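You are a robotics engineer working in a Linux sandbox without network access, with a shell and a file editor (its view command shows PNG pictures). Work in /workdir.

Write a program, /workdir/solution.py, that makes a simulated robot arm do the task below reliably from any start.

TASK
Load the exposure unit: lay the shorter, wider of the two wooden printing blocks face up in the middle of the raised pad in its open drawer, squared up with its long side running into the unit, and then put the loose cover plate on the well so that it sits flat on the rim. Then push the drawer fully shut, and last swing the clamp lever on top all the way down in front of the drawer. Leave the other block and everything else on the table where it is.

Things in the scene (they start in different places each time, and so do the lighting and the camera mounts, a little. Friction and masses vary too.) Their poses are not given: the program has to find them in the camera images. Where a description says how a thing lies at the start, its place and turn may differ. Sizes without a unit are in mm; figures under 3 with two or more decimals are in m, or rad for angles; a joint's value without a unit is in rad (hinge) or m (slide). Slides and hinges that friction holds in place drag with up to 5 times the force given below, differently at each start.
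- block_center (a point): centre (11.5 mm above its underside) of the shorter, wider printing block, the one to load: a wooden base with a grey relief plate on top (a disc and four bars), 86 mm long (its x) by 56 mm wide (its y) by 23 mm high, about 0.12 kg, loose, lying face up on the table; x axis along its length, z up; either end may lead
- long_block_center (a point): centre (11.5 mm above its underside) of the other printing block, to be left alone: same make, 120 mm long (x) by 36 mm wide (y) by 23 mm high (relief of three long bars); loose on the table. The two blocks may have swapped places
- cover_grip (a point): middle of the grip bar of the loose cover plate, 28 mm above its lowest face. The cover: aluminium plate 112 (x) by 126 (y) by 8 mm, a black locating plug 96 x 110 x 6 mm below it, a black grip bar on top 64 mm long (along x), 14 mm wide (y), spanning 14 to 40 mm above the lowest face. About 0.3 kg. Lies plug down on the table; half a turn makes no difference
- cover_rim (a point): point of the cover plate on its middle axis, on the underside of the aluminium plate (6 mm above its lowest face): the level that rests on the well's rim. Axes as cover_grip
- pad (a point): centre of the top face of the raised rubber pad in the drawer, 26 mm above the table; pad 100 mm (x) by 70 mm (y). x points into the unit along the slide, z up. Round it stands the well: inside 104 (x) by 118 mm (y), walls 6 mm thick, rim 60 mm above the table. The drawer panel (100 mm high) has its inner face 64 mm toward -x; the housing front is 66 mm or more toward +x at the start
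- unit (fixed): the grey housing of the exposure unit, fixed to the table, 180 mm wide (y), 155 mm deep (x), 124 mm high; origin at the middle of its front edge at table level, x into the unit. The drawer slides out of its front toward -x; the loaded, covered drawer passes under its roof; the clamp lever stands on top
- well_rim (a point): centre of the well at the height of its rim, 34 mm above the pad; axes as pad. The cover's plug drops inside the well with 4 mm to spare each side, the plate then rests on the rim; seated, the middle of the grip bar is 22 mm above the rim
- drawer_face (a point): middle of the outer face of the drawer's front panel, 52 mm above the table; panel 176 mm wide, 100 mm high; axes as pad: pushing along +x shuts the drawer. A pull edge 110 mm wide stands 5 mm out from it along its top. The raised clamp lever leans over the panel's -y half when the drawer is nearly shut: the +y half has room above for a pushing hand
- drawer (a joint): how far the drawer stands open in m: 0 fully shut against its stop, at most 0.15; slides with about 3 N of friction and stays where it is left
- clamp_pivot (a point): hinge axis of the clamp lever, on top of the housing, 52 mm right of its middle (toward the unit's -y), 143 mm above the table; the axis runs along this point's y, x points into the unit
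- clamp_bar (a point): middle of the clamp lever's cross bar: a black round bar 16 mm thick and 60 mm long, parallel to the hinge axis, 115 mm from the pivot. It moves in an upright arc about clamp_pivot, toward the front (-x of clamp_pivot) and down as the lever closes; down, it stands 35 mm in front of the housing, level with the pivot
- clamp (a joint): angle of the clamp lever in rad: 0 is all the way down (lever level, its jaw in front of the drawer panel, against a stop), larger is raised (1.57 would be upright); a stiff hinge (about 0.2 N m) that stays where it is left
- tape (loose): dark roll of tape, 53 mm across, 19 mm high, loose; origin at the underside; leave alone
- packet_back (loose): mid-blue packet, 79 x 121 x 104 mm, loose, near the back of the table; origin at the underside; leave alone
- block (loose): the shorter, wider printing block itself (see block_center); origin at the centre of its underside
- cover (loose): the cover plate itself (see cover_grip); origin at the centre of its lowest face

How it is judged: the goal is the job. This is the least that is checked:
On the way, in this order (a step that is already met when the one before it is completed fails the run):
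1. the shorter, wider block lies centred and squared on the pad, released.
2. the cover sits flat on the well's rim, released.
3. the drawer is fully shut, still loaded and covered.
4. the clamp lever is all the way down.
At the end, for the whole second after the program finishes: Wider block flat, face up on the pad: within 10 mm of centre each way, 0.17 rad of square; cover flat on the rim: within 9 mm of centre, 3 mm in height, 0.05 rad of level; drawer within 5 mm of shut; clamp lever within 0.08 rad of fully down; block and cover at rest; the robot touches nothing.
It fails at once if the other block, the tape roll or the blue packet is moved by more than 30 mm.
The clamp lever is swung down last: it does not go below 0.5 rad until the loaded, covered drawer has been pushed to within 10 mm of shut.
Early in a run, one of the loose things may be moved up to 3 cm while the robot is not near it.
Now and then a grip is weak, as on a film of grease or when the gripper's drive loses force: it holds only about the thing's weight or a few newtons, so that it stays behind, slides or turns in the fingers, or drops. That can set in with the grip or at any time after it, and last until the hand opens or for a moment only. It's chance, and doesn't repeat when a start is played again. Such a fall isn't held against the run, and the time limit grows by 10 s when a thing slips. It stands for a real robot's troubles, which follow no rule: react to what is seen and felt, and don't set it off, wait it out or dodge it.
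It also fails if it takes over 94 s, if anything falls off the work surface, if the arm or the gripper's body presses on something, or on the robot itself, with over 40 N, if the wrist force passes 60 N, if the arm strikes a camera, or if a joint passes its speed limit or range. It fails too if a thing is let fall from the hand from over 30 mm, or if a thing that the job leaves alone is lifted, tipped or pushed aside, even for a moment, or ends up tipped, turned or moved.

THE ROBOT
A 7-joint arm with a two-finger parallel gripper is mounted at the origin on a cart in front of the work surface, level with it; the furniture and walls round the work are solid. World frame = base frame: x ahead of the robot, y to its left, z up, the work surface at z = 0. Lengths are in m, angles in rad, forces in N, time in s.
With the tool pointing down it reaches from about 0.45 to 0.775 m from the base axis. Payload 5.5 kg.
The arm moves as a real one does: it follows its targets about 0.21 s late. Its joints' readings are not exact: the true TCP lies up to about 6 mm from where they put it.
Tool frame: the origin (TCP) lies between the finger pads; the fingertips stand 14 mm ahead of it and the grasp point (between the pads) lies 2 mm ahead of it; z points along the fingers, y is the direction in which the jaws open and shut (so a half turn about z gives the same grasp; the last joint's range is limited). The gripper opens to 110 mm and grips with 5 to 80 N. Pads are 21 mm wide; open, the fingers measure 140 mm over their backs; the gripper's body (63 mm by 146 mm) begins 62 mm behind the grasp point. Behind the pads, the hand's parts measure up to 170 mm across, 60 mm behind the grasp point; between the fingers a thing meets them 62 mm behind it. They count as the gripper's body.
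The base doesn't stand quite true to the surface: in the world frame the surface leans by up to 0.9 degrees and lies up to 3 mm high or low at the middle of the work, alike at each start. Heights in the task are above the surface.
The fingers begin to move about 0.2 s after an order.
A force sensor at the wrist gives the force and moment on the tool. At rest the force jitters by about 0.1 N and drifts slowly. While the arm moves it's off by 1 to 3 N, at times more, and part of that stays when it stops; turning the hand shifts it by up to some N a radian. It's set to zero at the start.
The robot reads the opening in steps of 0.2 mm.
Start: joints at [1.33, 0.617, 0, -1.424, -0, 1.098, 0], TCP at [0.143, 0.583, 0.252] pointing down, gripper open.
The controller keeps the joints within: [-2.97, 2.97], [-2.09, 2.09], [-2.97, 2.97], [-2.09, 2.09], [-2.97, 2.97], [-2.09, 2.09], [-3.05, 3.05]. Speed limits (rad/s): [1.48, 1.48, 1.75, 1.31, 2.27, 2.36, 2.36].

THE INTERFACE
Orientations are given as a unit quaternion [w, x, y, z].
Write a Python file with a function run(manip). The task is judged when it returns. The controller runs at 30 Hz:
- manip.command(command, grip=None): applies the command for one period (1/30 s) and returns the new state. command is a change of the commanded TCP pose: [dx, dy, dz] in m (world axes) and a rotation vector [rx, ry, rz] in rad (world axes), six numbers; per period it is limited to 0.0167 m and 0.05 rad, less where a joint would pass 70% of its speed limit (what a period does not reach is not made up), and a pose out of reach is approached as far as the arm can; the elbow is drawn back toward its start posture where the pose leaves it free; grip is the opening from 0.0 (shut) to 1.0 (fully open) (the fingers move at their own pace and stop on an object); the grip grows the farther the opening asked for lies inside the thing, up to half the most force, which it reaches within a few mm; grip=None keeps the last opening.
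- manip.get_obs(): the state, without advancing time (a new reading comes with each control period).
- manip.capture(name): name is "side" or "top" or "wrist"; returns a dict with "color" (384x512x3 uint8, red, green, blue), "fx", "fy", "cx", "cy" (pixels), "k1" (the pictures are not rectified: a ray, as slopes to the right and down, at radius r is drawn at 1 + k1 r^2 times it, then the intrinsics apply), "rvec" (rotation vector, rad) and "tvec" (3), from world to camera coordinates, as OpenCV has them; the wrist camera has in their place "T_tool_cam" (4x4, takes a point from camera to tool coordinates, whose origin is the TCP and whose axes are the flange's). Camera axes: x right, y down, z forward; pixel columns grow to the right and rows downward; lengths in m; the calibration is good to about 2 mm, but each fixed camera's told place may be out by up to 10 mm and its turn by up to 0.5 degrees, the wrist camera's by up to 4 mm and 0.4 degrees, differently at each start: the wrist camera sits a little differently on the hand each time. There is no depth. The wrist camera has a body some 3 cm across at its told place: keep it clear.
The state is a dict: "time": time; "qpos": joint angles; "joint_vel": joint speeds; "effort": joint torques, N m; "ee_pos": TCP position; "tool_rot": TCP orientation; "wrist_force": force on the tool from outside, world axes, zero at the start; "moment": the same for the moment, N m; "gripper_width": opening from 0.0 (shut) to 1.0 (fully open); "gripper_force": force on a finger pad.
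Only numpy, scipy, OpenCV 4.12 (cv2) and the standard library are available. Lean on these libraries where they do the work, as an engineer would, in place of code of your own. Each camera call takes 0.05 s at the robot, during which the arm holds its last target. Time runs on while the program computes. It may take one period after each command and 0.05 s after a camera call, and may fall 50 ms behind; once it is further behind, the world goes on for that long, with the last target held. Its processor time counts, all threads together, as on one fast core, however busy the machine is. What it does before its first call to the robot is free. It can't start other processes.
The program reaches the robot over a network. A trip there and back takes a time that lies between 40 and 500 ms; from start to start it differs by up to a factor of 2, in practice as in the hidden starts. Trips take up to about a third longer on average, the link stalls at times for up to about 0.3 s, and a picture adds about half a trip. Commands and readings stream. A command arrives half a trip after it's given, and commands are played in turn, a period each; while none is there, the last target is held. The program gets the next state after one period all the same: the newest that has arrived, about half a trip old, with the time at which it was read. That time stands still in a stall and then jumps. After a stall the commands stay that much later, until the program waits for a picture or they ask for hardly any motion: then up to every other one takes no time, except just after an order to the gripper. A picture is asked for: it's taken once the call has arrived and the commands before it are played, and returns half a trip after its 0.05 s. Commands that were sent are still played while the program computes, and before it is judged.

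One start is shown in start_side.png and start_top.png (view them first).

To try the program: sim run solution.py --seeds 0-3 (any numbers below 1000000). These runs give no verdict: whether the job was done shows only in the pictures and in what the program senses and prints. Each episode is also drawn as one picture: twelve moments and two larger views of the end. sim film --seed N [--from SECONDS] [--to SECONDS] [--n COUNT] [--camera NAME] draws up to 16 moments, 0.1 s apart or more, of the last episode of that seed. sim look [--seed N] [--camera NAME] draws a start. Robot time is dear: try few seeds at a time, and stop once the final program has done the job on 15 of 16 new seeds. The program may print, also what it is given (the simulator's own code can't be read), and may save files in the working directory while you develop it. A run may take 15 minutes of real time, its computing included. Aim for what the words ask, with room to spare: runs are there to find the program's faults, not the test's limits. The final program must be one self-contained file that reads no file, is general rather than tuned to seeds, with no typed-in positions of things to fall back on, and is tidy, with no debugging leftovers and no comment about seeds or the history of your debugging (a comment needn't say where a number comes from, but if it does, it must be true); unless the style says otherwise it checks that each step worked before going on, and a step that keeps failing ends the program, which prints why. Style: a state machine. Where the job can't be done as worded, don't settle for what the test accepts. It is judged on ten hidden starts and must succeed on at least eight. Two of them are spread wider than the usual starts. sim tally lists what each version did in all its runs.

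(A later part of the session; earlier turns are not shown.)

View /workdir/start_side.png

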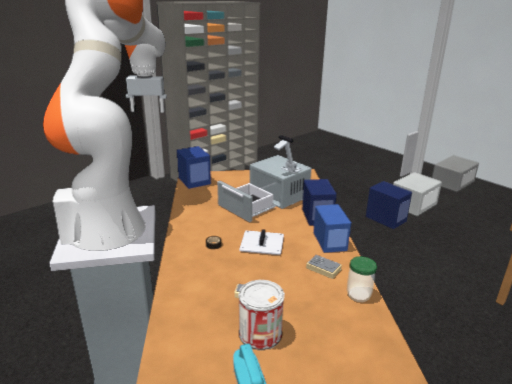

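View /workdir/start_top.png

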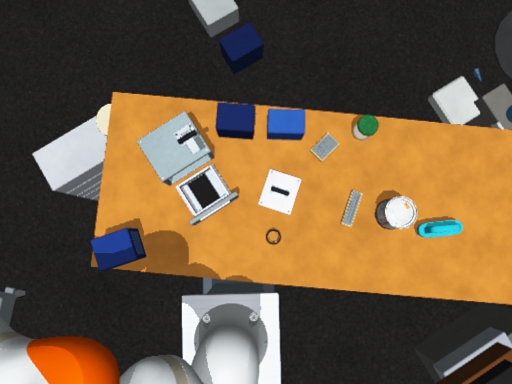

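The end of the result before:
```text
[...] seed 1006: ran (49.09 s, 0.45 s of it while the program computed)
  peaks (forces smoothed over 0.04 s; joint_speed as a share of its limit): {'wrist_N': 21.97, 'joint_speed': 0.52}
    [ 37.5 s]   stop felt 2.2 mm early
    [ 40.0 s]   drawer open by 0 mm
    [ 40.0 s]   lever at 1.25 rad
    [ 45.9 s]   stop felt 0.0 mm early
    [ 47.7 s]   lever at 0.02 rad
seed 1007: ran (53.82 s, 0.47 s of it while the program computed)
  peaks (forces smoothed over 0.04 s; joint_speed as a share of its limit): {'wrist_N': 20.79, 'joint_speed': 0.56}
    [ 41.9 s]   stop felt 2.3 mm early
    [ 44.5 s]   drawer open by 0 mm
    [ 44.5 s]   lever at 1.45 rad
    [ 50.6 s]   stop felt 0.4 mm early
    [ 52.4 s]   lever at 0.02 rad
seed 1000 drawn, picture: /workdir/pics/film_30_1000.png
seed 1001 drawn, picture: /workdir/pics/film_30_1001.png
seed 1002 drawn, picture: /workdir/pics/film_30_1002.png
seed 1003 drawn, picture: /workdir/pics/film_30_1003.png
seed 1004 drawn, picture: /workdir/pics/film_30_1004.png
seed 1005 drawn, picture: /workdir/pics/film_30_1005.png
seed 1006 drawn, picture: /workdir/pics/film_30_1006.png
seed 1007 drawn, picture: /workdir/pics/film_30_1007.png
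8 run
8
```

```bash
cd /workdir; cat > ends.py <<'E'
import sys,glob,cv2,numpy as np
ims=[]
for s in sys.argv[1:]:
    im=cv2.imread(sorted(glob.glob(f'pics/film_*_{s}.png'))[-1]);w=im[675:1125,:600]
    a=np.hstack([cv2.resize(w[5:305,150:450],(450,450)),cv2.resize(im[675:1125,600:][70:370,100:520],(630,450))]);cv2.putText(a,s,(5,20),0,.7,(0,255,255),2);ims.append(a)
cv2.imwrite('m.png',np.vstack([np.hstack(ims[i:i+2]) for i in range(0,len(ims),2)]))
E
python3 ends.py $(seq 1000 1007); sim film --seed 1002 --from 43 --to 46.9 --n 4 --camera side; sim film --seed 1000 --from 49 --to 53 --n 4 --camera side
```

View /workdir/m.png

```text
picture: /workdir/pics/part_2_1002.png
picture: /workdir/pics/part_3_1000.png
```

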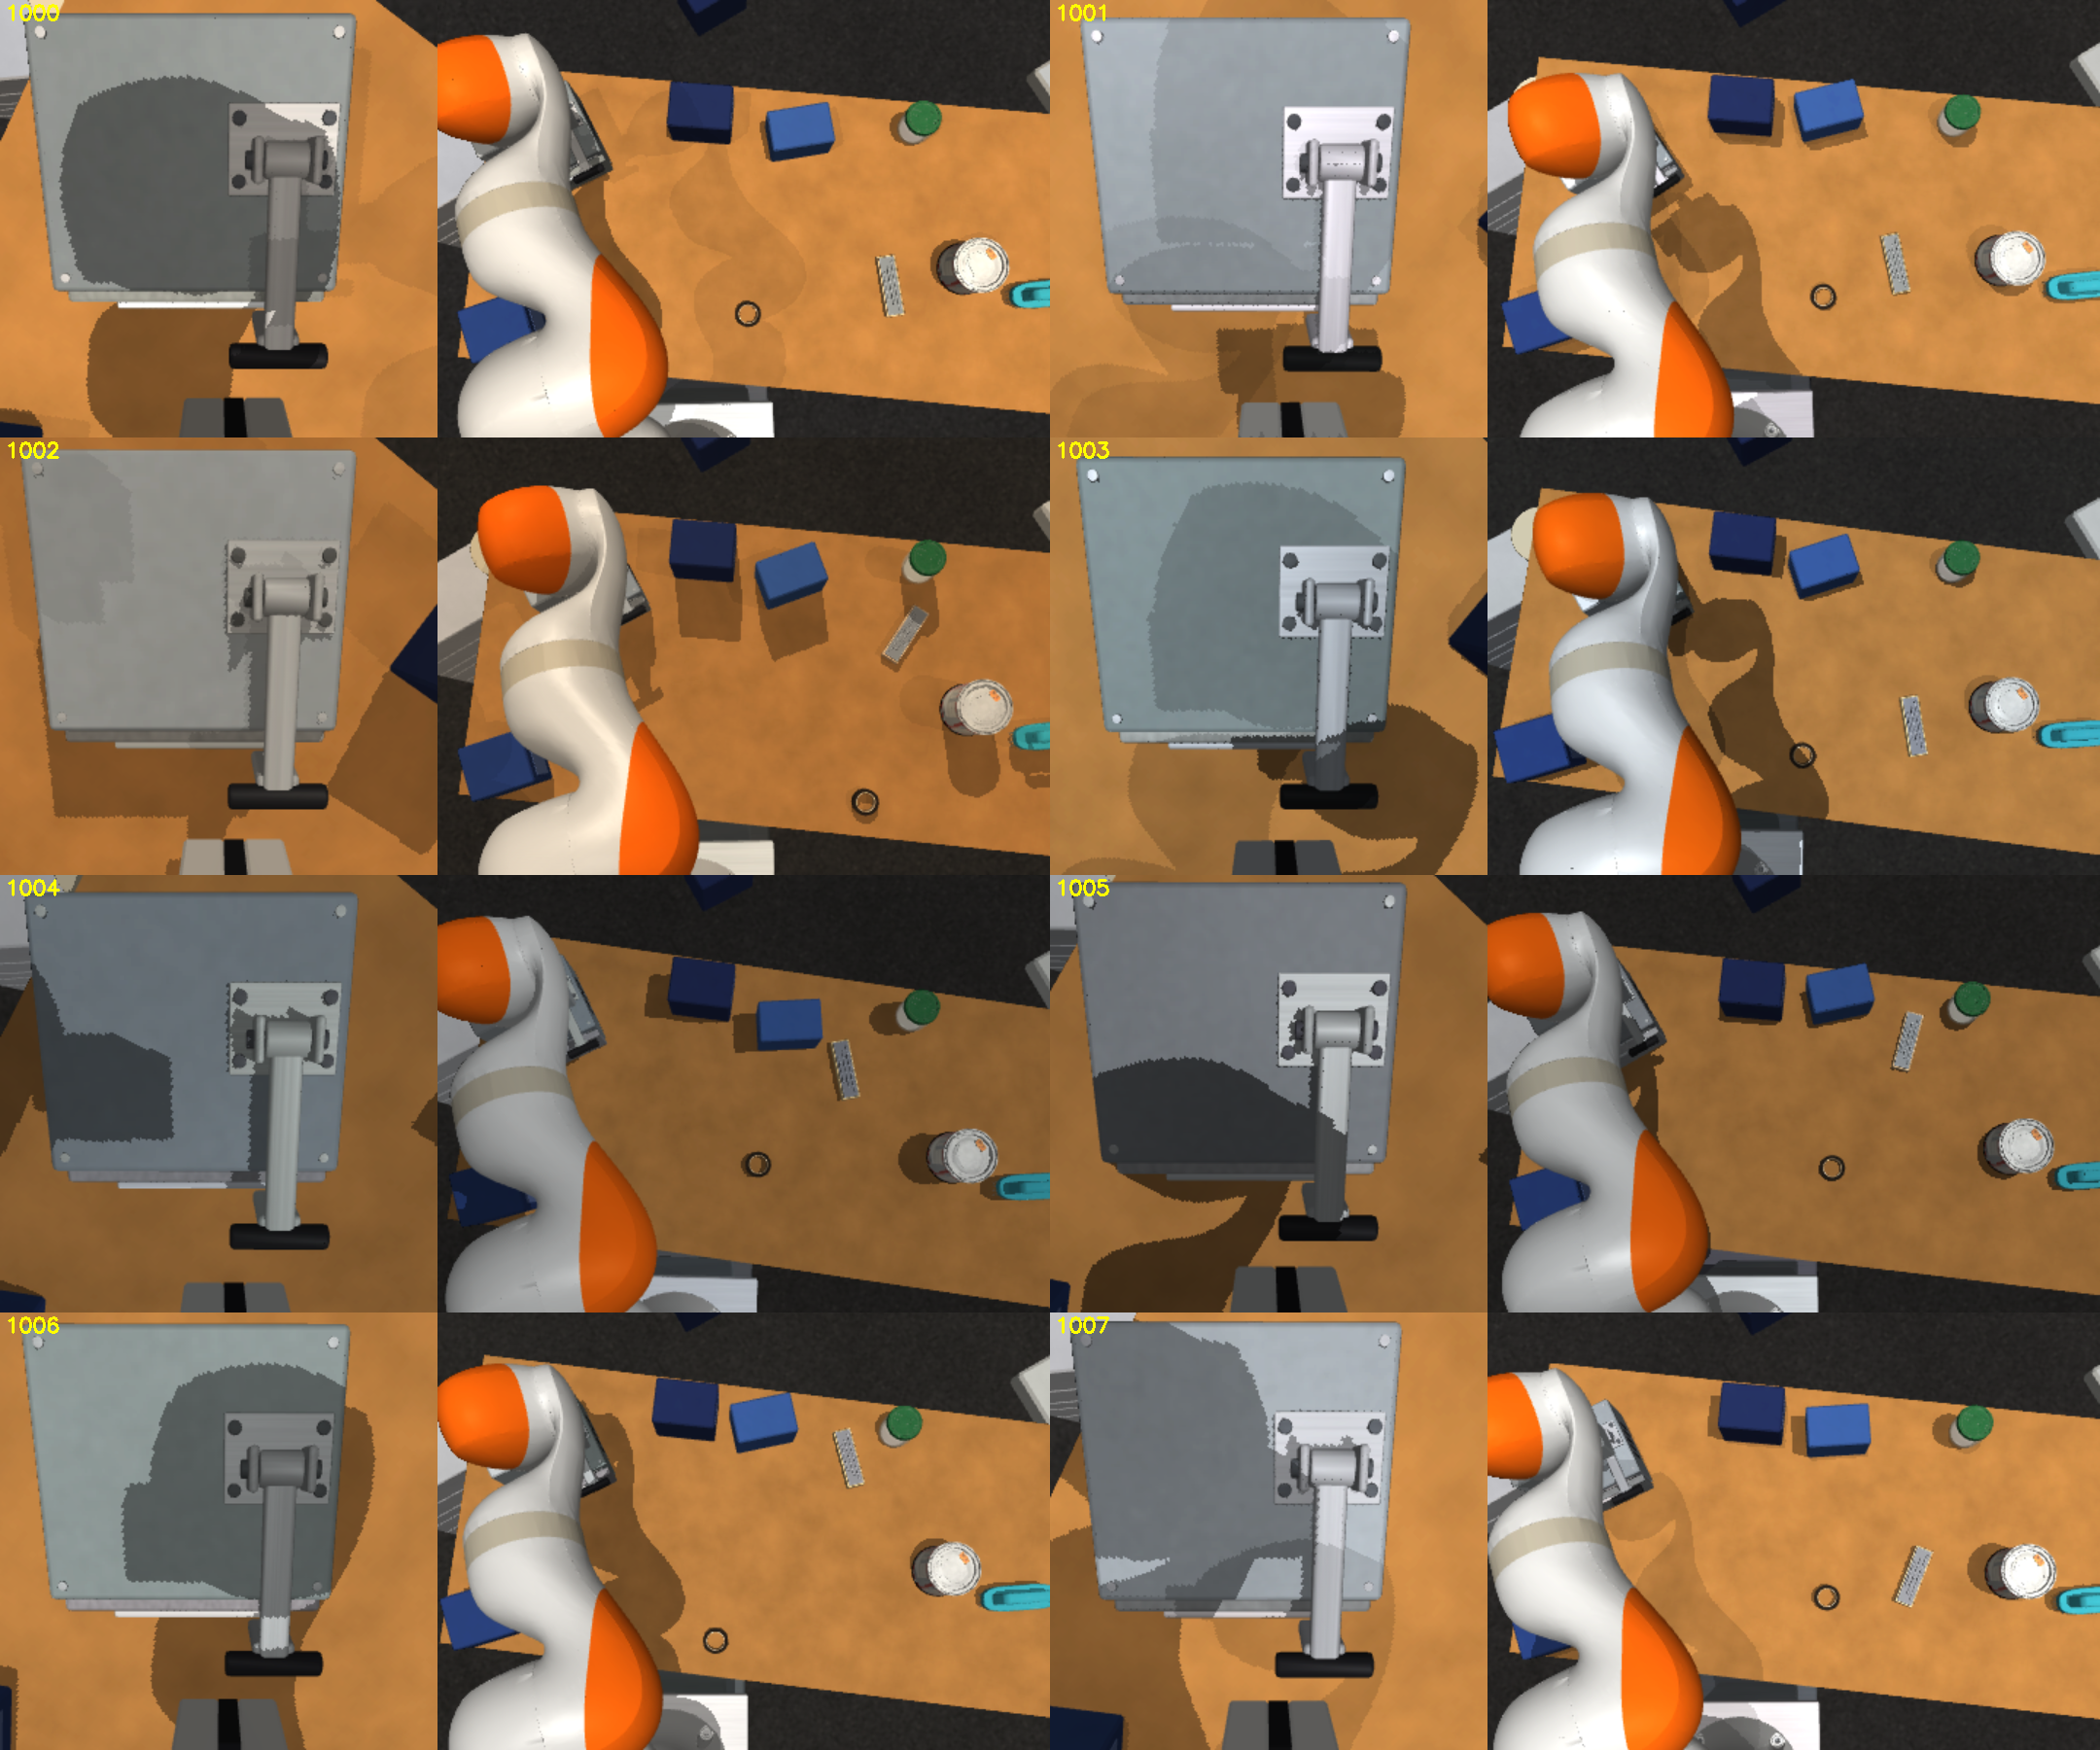

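```bash
cd /workdir; sim run solution.py --seeds 1008-1015 > o2.txt; grep -v "\] [a-z_]*$\|printed\|drawn" o2.txt; grep -c "\] done" o2.txt; grep -h "off by" o1.txt o2.txt | cut -c15-; python3 ends.py $(seq 1008 1015); sim tally solution.py
```

View /workdir/m.png

```text
seed 1008: ran (51.92 s, 0.55 s of it while the program computed)
  peaks (forces smoothed over 0.04 s; joint_speed as a share of its limit): {'wrist_N': 28.99, 'joint_speed': 0.59}
    [ 39.9 s]   stop felt 1.1 mm early
    [ 42.4 s]   drawer open by 1 mm
    [ 42.4 s]   lever at 1.44 rad
    [ 48.9 s]   stop felt 0.2 mm early
    [ 50.5 s]   lever at 0.02 rad
seed 1009: ran (51.72 s, 0.47 s of it while the program computed)
  peaks (forces smoothed over 0.04 s; joint_speed as a share of its limit): {'wrist_N': 34.64, 'joint_speed': 0.54}
    [ 40.2 s]   stop felt 0.4 mm early
    [ 43.0 s]   drawer open by 1 mm
    [ 43.0 s]   lever at 1.34 rad
    [ 48.7 s]   stop felt 1.0 mm early
    [ 50.3 s]   lever at 0.04 rad
seed 1010: ran (52.43 s, 0.59 s of it while the program computed)
  peaks (forces smoothed over 0.04 s; joint_speed as a share of its limit): {'wrist_N': 23.41, 'joint_speed': 0.58}
    [ 40.2 s]   stop felt 2.4 mm early
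    [ 42.9 s]   drawer open by -1 mm
    [ 42.9 s]   lever at 1.41 rad
    [ 49.2 s]   stop felt -0.3 mm early
    [ 51.0 s]   lever at -0.00 rad
seed 1011: stopped at 8.97 s: the force at the wrist passed 60 N (8.97 s, 0.23 s of it while the program computed)
  peaks (forces smoothed over 0.04 s; joint_speed as a share of its limit): {'wrist_N': 61.59, 'joint_speed': 0.41}
    [  8.4 s]   bumped on the way down to the block
seed 1012: ran (53.23 s, 0.47 s of it while the program computed)
  peaks (forces smoothed over 0.04 s; joint_speed as a share of its limit): {'wrist_N': 23.37, 'joint_speed': 0.57}
    [ 41.1 s]   stop felt 1.4 mm early
    [ 43.8 s]   drawer open by -1 mm
    [ 43.8 s]   lever at 1.38 rad
    [ 50.0 s]   stop felt -0.4 mm early
    [ 51.8 s]   lever at 0.01 rad
seed 1013: ran (49.64 s, 0.47 s of it while the program computed)
  peaks (forces smoothed over 0.04 s; joint_speed as a share of its limit): {'wrist_N': 23.02, 'joint_speed': 0.54}
    [ 38.3 s]   stop felt 2.0 mm early
    [ 40.7 s]   drawer open by -1 mm
    [ 40.7 s]   lever at 1.23 rad
    [ 46.5 s]   stop felt -0.1 mm early
    [ 48.2 s]   lever at 0.01 rad
seed 1014: ran (49.39 s, 0.48 s of it while the program computed)
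  peaks (forces smoothed over 0.04 s; joint_speed as a share of its limit): {'wrist_N': 19.22, 'joint_speed': 0.55}
    [ 37.6 s]   stop felt 0.9 mm early
    [ 40.1 s]   drawer open by -1 mm
    [ 40.1 s]   lever at 1.23 rad
    [ 46.3 s]   stop felt 0.2 mm early
    [ 48.0 s]   lever at -0.00 rad
seed 1015: ran (51.91 s, 0.55 s of it while the program computed)
  peaks (forces smoothed over 0.04 s; joint_speed as a share of its limit): {'wrist_N': 25.1, 'joint_speed': 0.52}
    [ 40.1 s]   stop felt 1.2 mm early
    [ 42.8 s]   drawer open by -1 mm
    [ 42.8 s]   lever at 1.20 rad
    [ 48.7 s]   stop felt -0.1 mm early
    [ 50.5 s]   lever at 0.01 rad
8 run
7
  block off by [ 1.8 -0.9 -0.6] mm, turn and tilt [-0.002  0.003] rad
  cover off by [ 1.  -0.4  0.1] mm, turn and tilt [0.    0.003] rad
  block off by [ 0.5 -1.2 -0.6] mm, turn and tilt [-0.001  0.005] rad
  cover off by [-0.3 -0.5  0.1] mm, turn and tilt [0.    0.002] rad
  block off by [-0.3 -1.2 -0.5] mm, turn and tilt [-0.002  0.003] rad
  cover off by [-0.3 -0.7  0. ] mm, turn and tilt [-0.002  0.006] rad
  block off by [ 0.7 -0.1 -1. ] mm, turn and tilt [-0.002  0.004] rad
  cover off by [ 0.4 -0.1 -0.1] mm, turn and tilt [0.001 0.006] rad
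  block off by [ 0.1 -1.  -0.8] mm, turn and tilt [-0.001  0.   ] rad
  cover off by [-0.  -0.5 -0.1] mm, turn and tilt [-0.     0.004] rad
  block off by [ 1.4 -0.7 -1.1] mm, turn and tilt [-0.002  0.005] rad
  cover off by [ 0.8 -0.6  0. ] mm, turn and tilt [-0.002  0.003] rad
  block off by [ 1.2 -1.  -0.8] mm, turn and tilt [-0.003  0.005] rad
  cover off by [ 0.5 -0.6 -0.1] mm, turn and tilt [-0.001  0.006] rad
  block off by [ 0.9 -0.9 -0.8] mm, turn and tilt [-0.001  0.001] rad
  cover off by [ 0.4 -0.5  0.1] mm, turn and tilt [-0.004  0.005] rad
  block off by [ 0.3 -0.4 -0.4] mm, turn and tilt [-0.003  0.003] rad
  cover off by [ 0.2 -0.1  0.1] mm, turn and tilt [0.001 0.004] rad
  block off by [ 0.2 -0.7 -0.6] mm, turn and tilt [-0.001  0.002] rad
  cover off by [-0.1 -0.3  0.1] mm, turn and tilt [-0.001  0.008] rad
  block off by [ 1.3 -1.  -1.1] mm, turn and tilt [-0.002  0.003] rad
  cover off by [ 0.9 -0.7 -0.1] mm, turn and tilt [-0.001  0.002] rad
  block off by [ 0.8 -0.4 -1.1] mm, turn and tilt [-0.002  0.005] rad
  cover off by [ 0.4 -0.2 -0.2] mm, turn and tilt [0.    0.005] rad
  block off by [ 0.9 -1.3 -0.8] mm, turn and tilt [-0.001  0.001] rad
  cover off by [ 0.4 -0.8 -0. ] mm, turn and tilt [-0.001  0.002] rad
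  block off by [ 0.3 -0.3 -0.6] mm, turn and tilt [-0.001  0.001] rad
  cover off by [ 0.  0. -0.] mm, turn and tilt [-0.  0.] rad
  block off by [ 0.7 -1.  -1.1] mm, turn and tilt [-0.     0.022] rad
  cover off by [ 0.1 -0.7 -0. ] mm, turn and tilt [-0.003  0.002] rad
versions 1-2: 2 runs
version 3, dev.py: 1 runs, on seeds 0; peak wrist force 2 N, highest fall 0 mm, largest shift of a thing to be left alone 0 mm
version 4, dev.py: 1 runs, on seeds 0; peak wrist force 60 N, highest fall 0 mm, largest shift of a thing to be left alone 0 mm
version 5, dev.py: 1 runs, on seeds 0; peak wrist force 26 N, highest fall 0 mm, largest shift of a thing to be left alone 0 mm
version 6, dev.py: 3 runs, on seeds 1-3; peak wrist force 33 N, highest fall 0 mm, largest shift of a thing to be left alone 0 mm
version 7, dev.py: 1 runs, on seeds 3; peak wrist force 4 N, highest fall 34 mm, largest shift of a thing to be left alone 0 mm
version 8, dev.py: 2 runs, on seeds 3-4; peak wrist force 60 N, highest fall 38 mm, largest shift of a thing to be left alone 0 mm
version 9, dev.py: 2 runs, on seeds 3-4; peak wrist force 29 N, highest fall 41 mm, largest shift of a thing to be left alone 0 mm
version 10, dev.py: 2 runs, on seeds 3,5; peak wrist force 4 N, highest fall 72 mm, largest shift of a thing to be left alone 0 mm
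version 11, dev.py: 1 runs, on seeds 5; peak wrist force 71 N, highest fall 56 mm, largest shift of a thing to be left alone 0 mm
version 12, dev.py: 1 runs, on seeds 5; peak wrist force 26 N, highest fall 56 mm, largest shift of a thing to be left alone 0 mm
version 13, dev.py: 5 runs, on seeds 14-15,41-42,44; peak wrist force 32 N, highest fall 0 mm, largest shift of a thing to be left alone 0 mm
version 14, solution.py as it stands: 16 runs, on seeds 1000-1015; peak wrist force 62 N, highest fall 0 mm, largest shift of a thing to be left alone 0 mm
```

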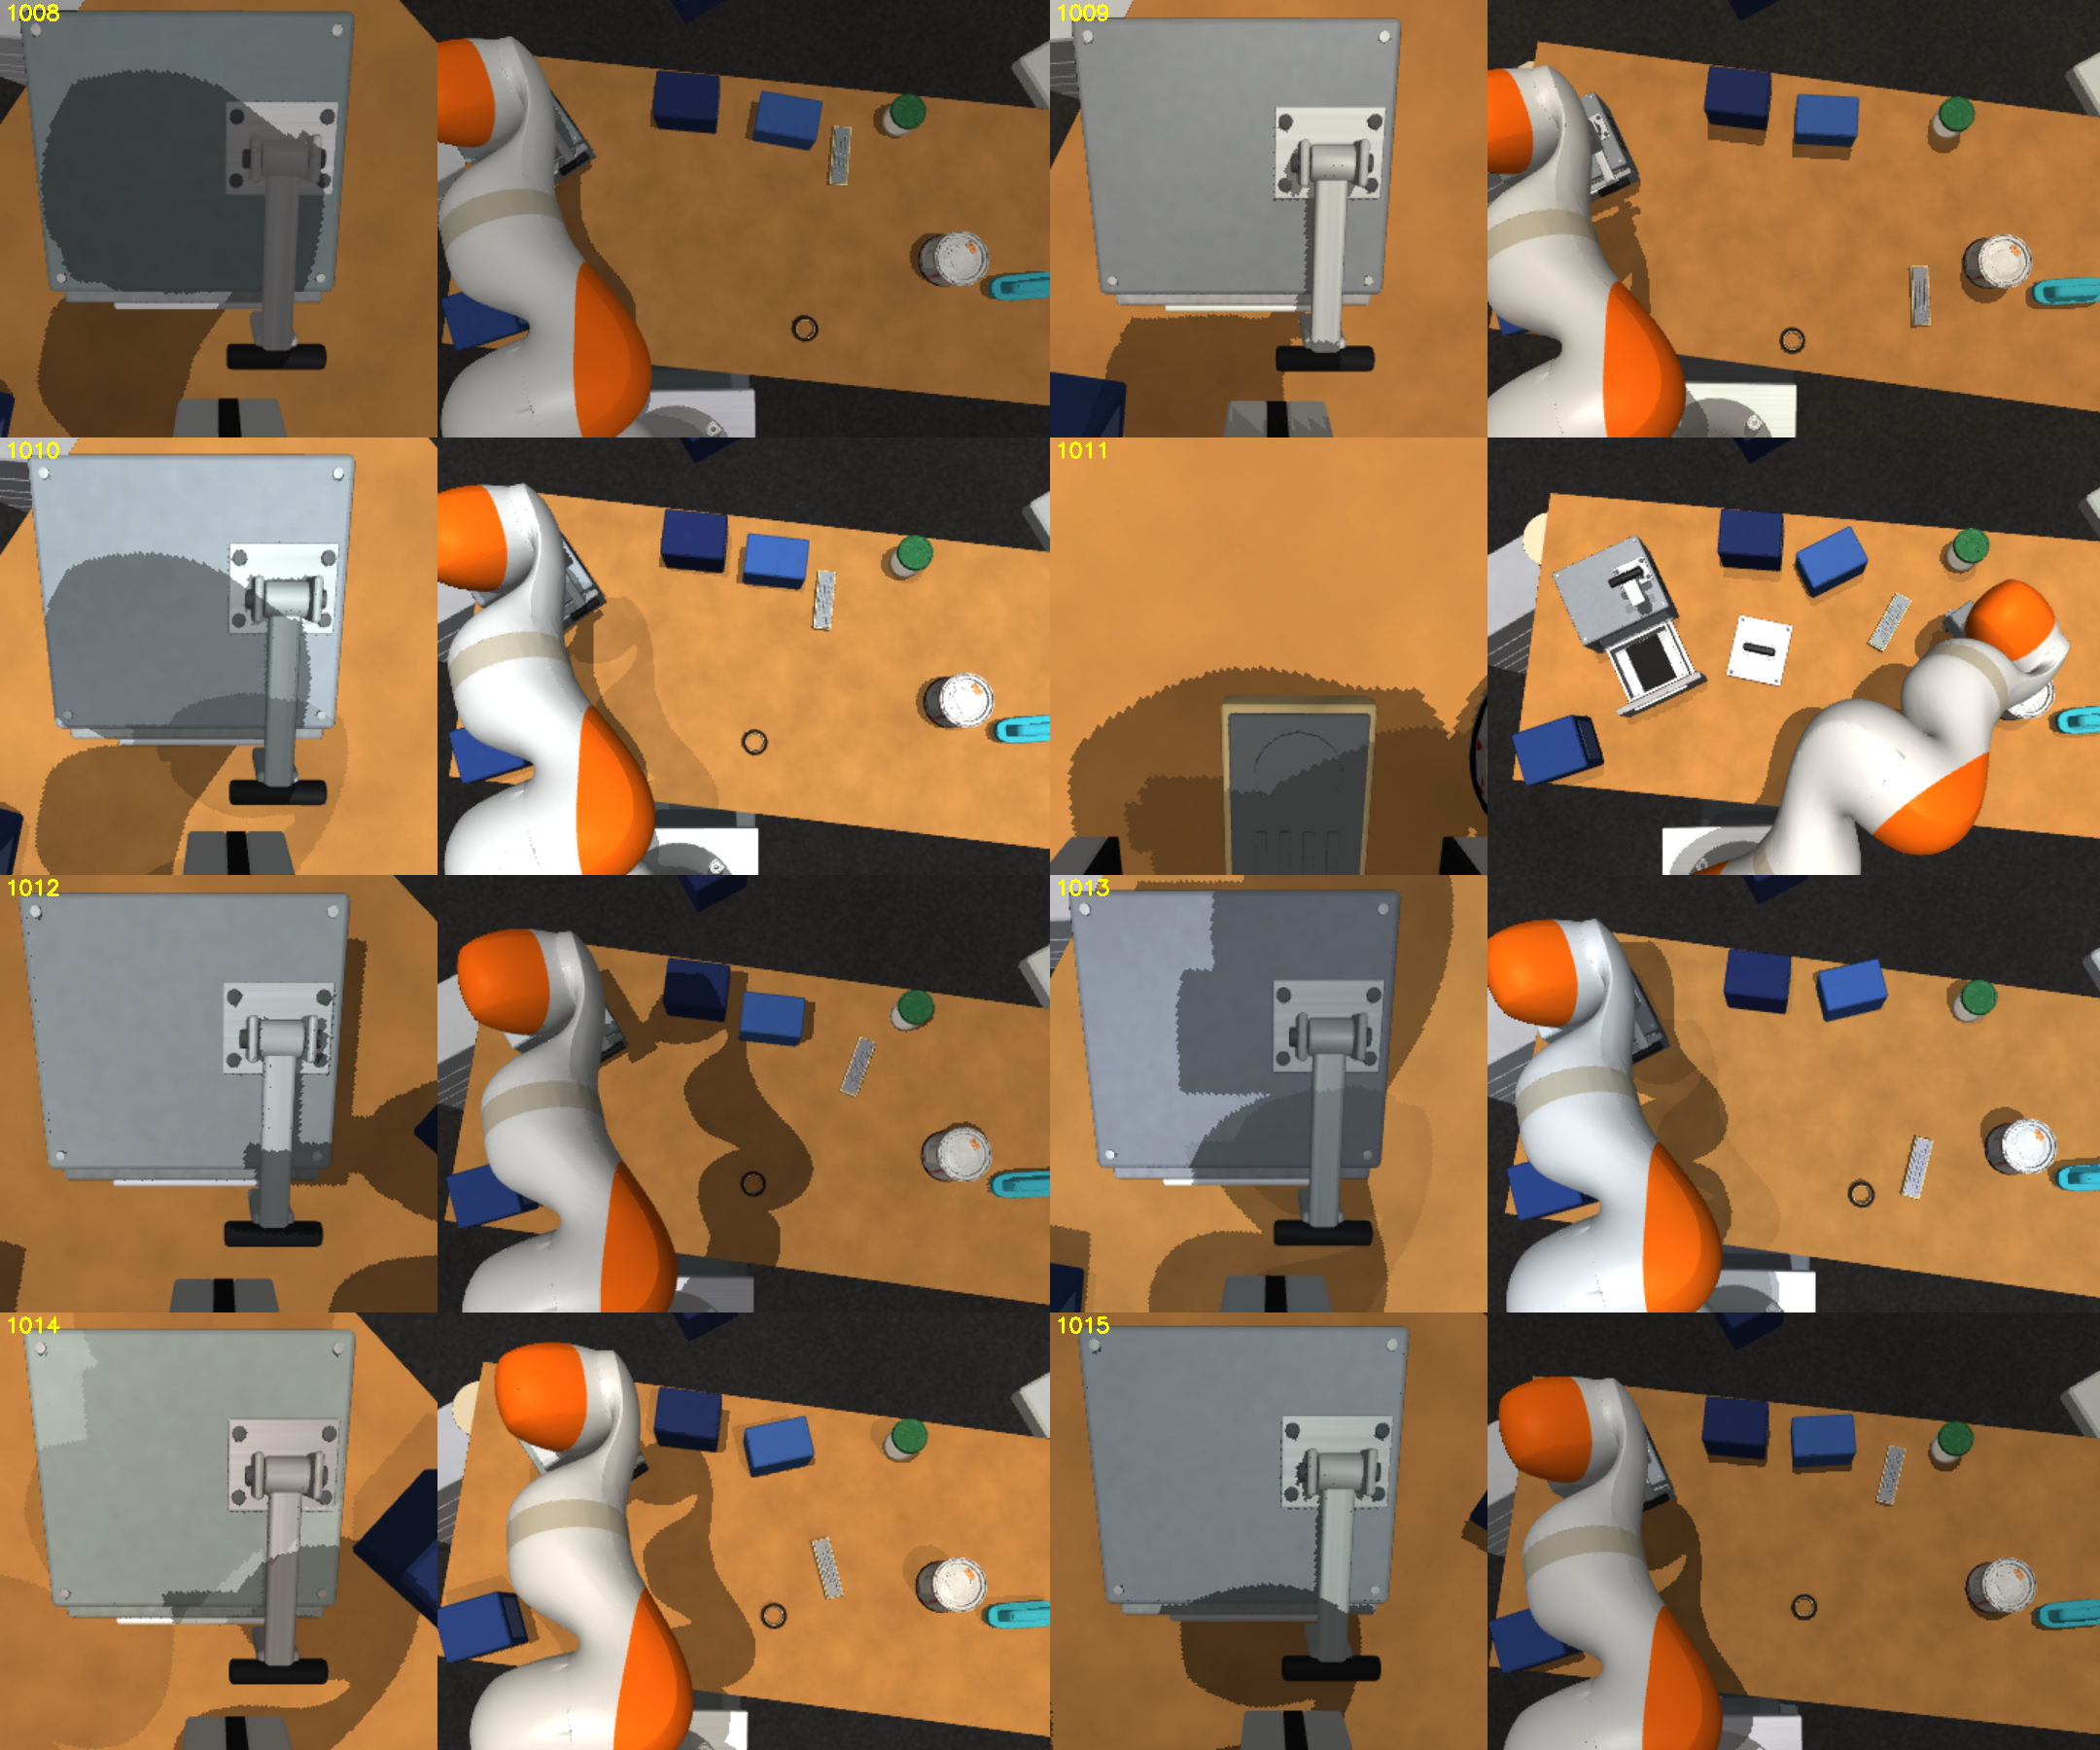

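```bash
cd /workdir; sim film --seed 1011 --from 5 --to 8.95 --n 8 --camera wrist; sim film --seed 1011 --from 7 --to 8.95 --n 4 --camera side; sim look --seed 1011 --camera top; sed -n '/seed 1011: /,/seed 1012/p' o2.txt; python3 - <<'E'
import glob,cv2,numpy as np,os
f=sorted(glob.glob('pics/part_*_1011.png'),key=os.path.getmtime)+[max(glob.glob('pics/look_*'),key=os.path.getmtime)]
ims=[cv2.imread(x) for x in f];w=max(i.shape[1] for i in ims)
cv2.imwrite('m.png',np.vstack([np.pad(i,((0,0),(0,w-i.shape[1]),(0,0))) for i in ims]))
E
```

View /workdir/m.png

```text
picture: /workdir/pics/part_4_1011.png
picture: /workdir/pics/part_5_1011.png
picture: /workdir/pics/look_155.png
seed 1011: stopped at 8.97 s: the force at the wrist passed 60 N (8.97 s, 0.23 s of it while the program computed)
  peaks (forces smoothed over 0.04 s; joint_speed as a share of its limit): {'wrist_N': 61.59, 'joint_speed': 0.41}
  printed:
    [  0.0 s] survey
    [  0.1 s] measure_unit
    [  2.7 s] find
    [  5.9 s] pick
    [  8.4 s]   bumped on the way down to the block
    [  8.4 s] find
seed 1012: ran (53.23 s, 0.47 s of it while the program computed)
```

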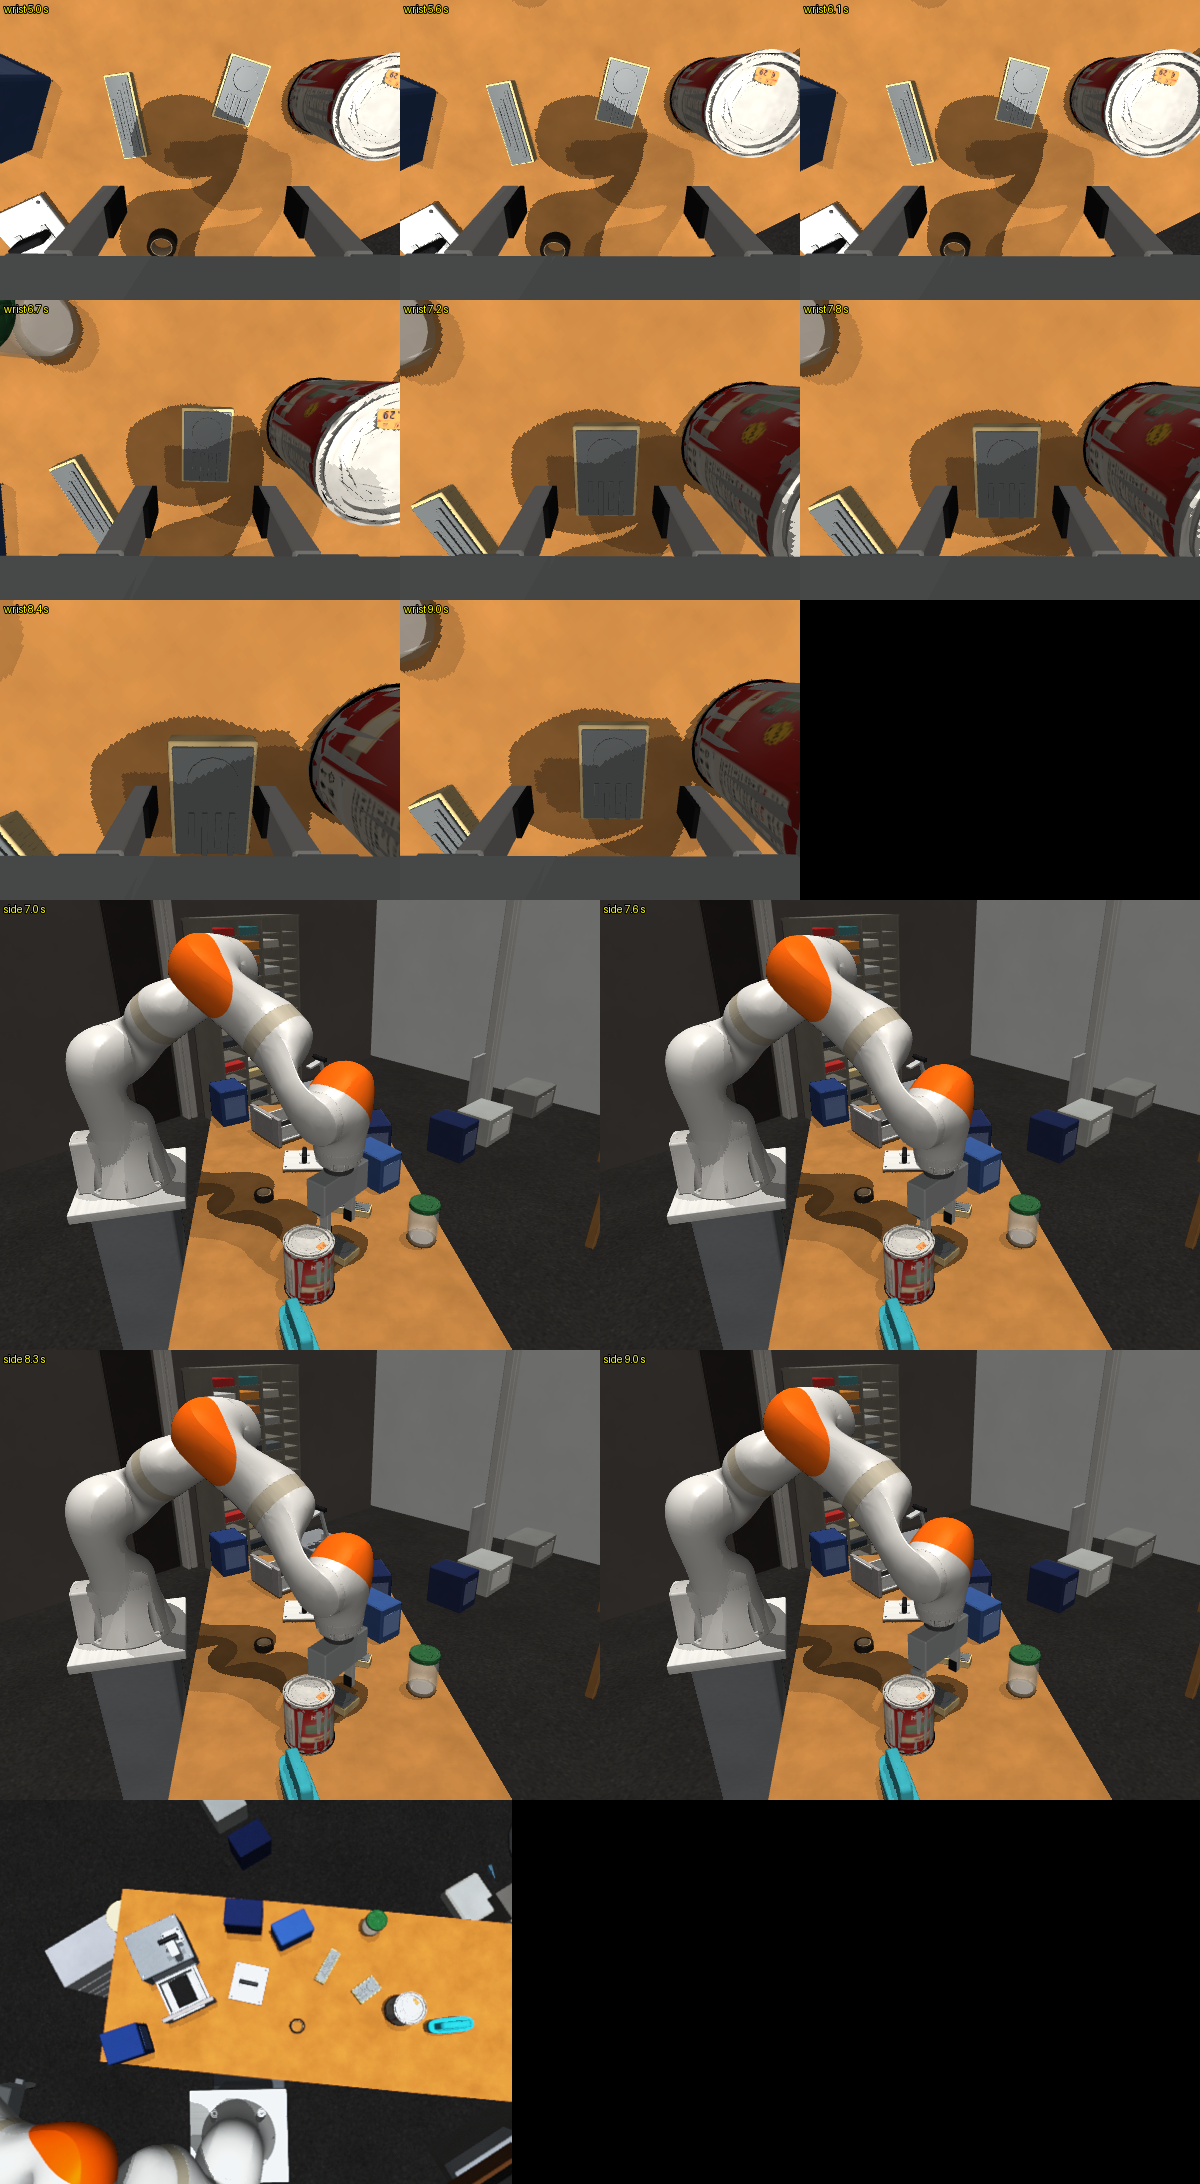

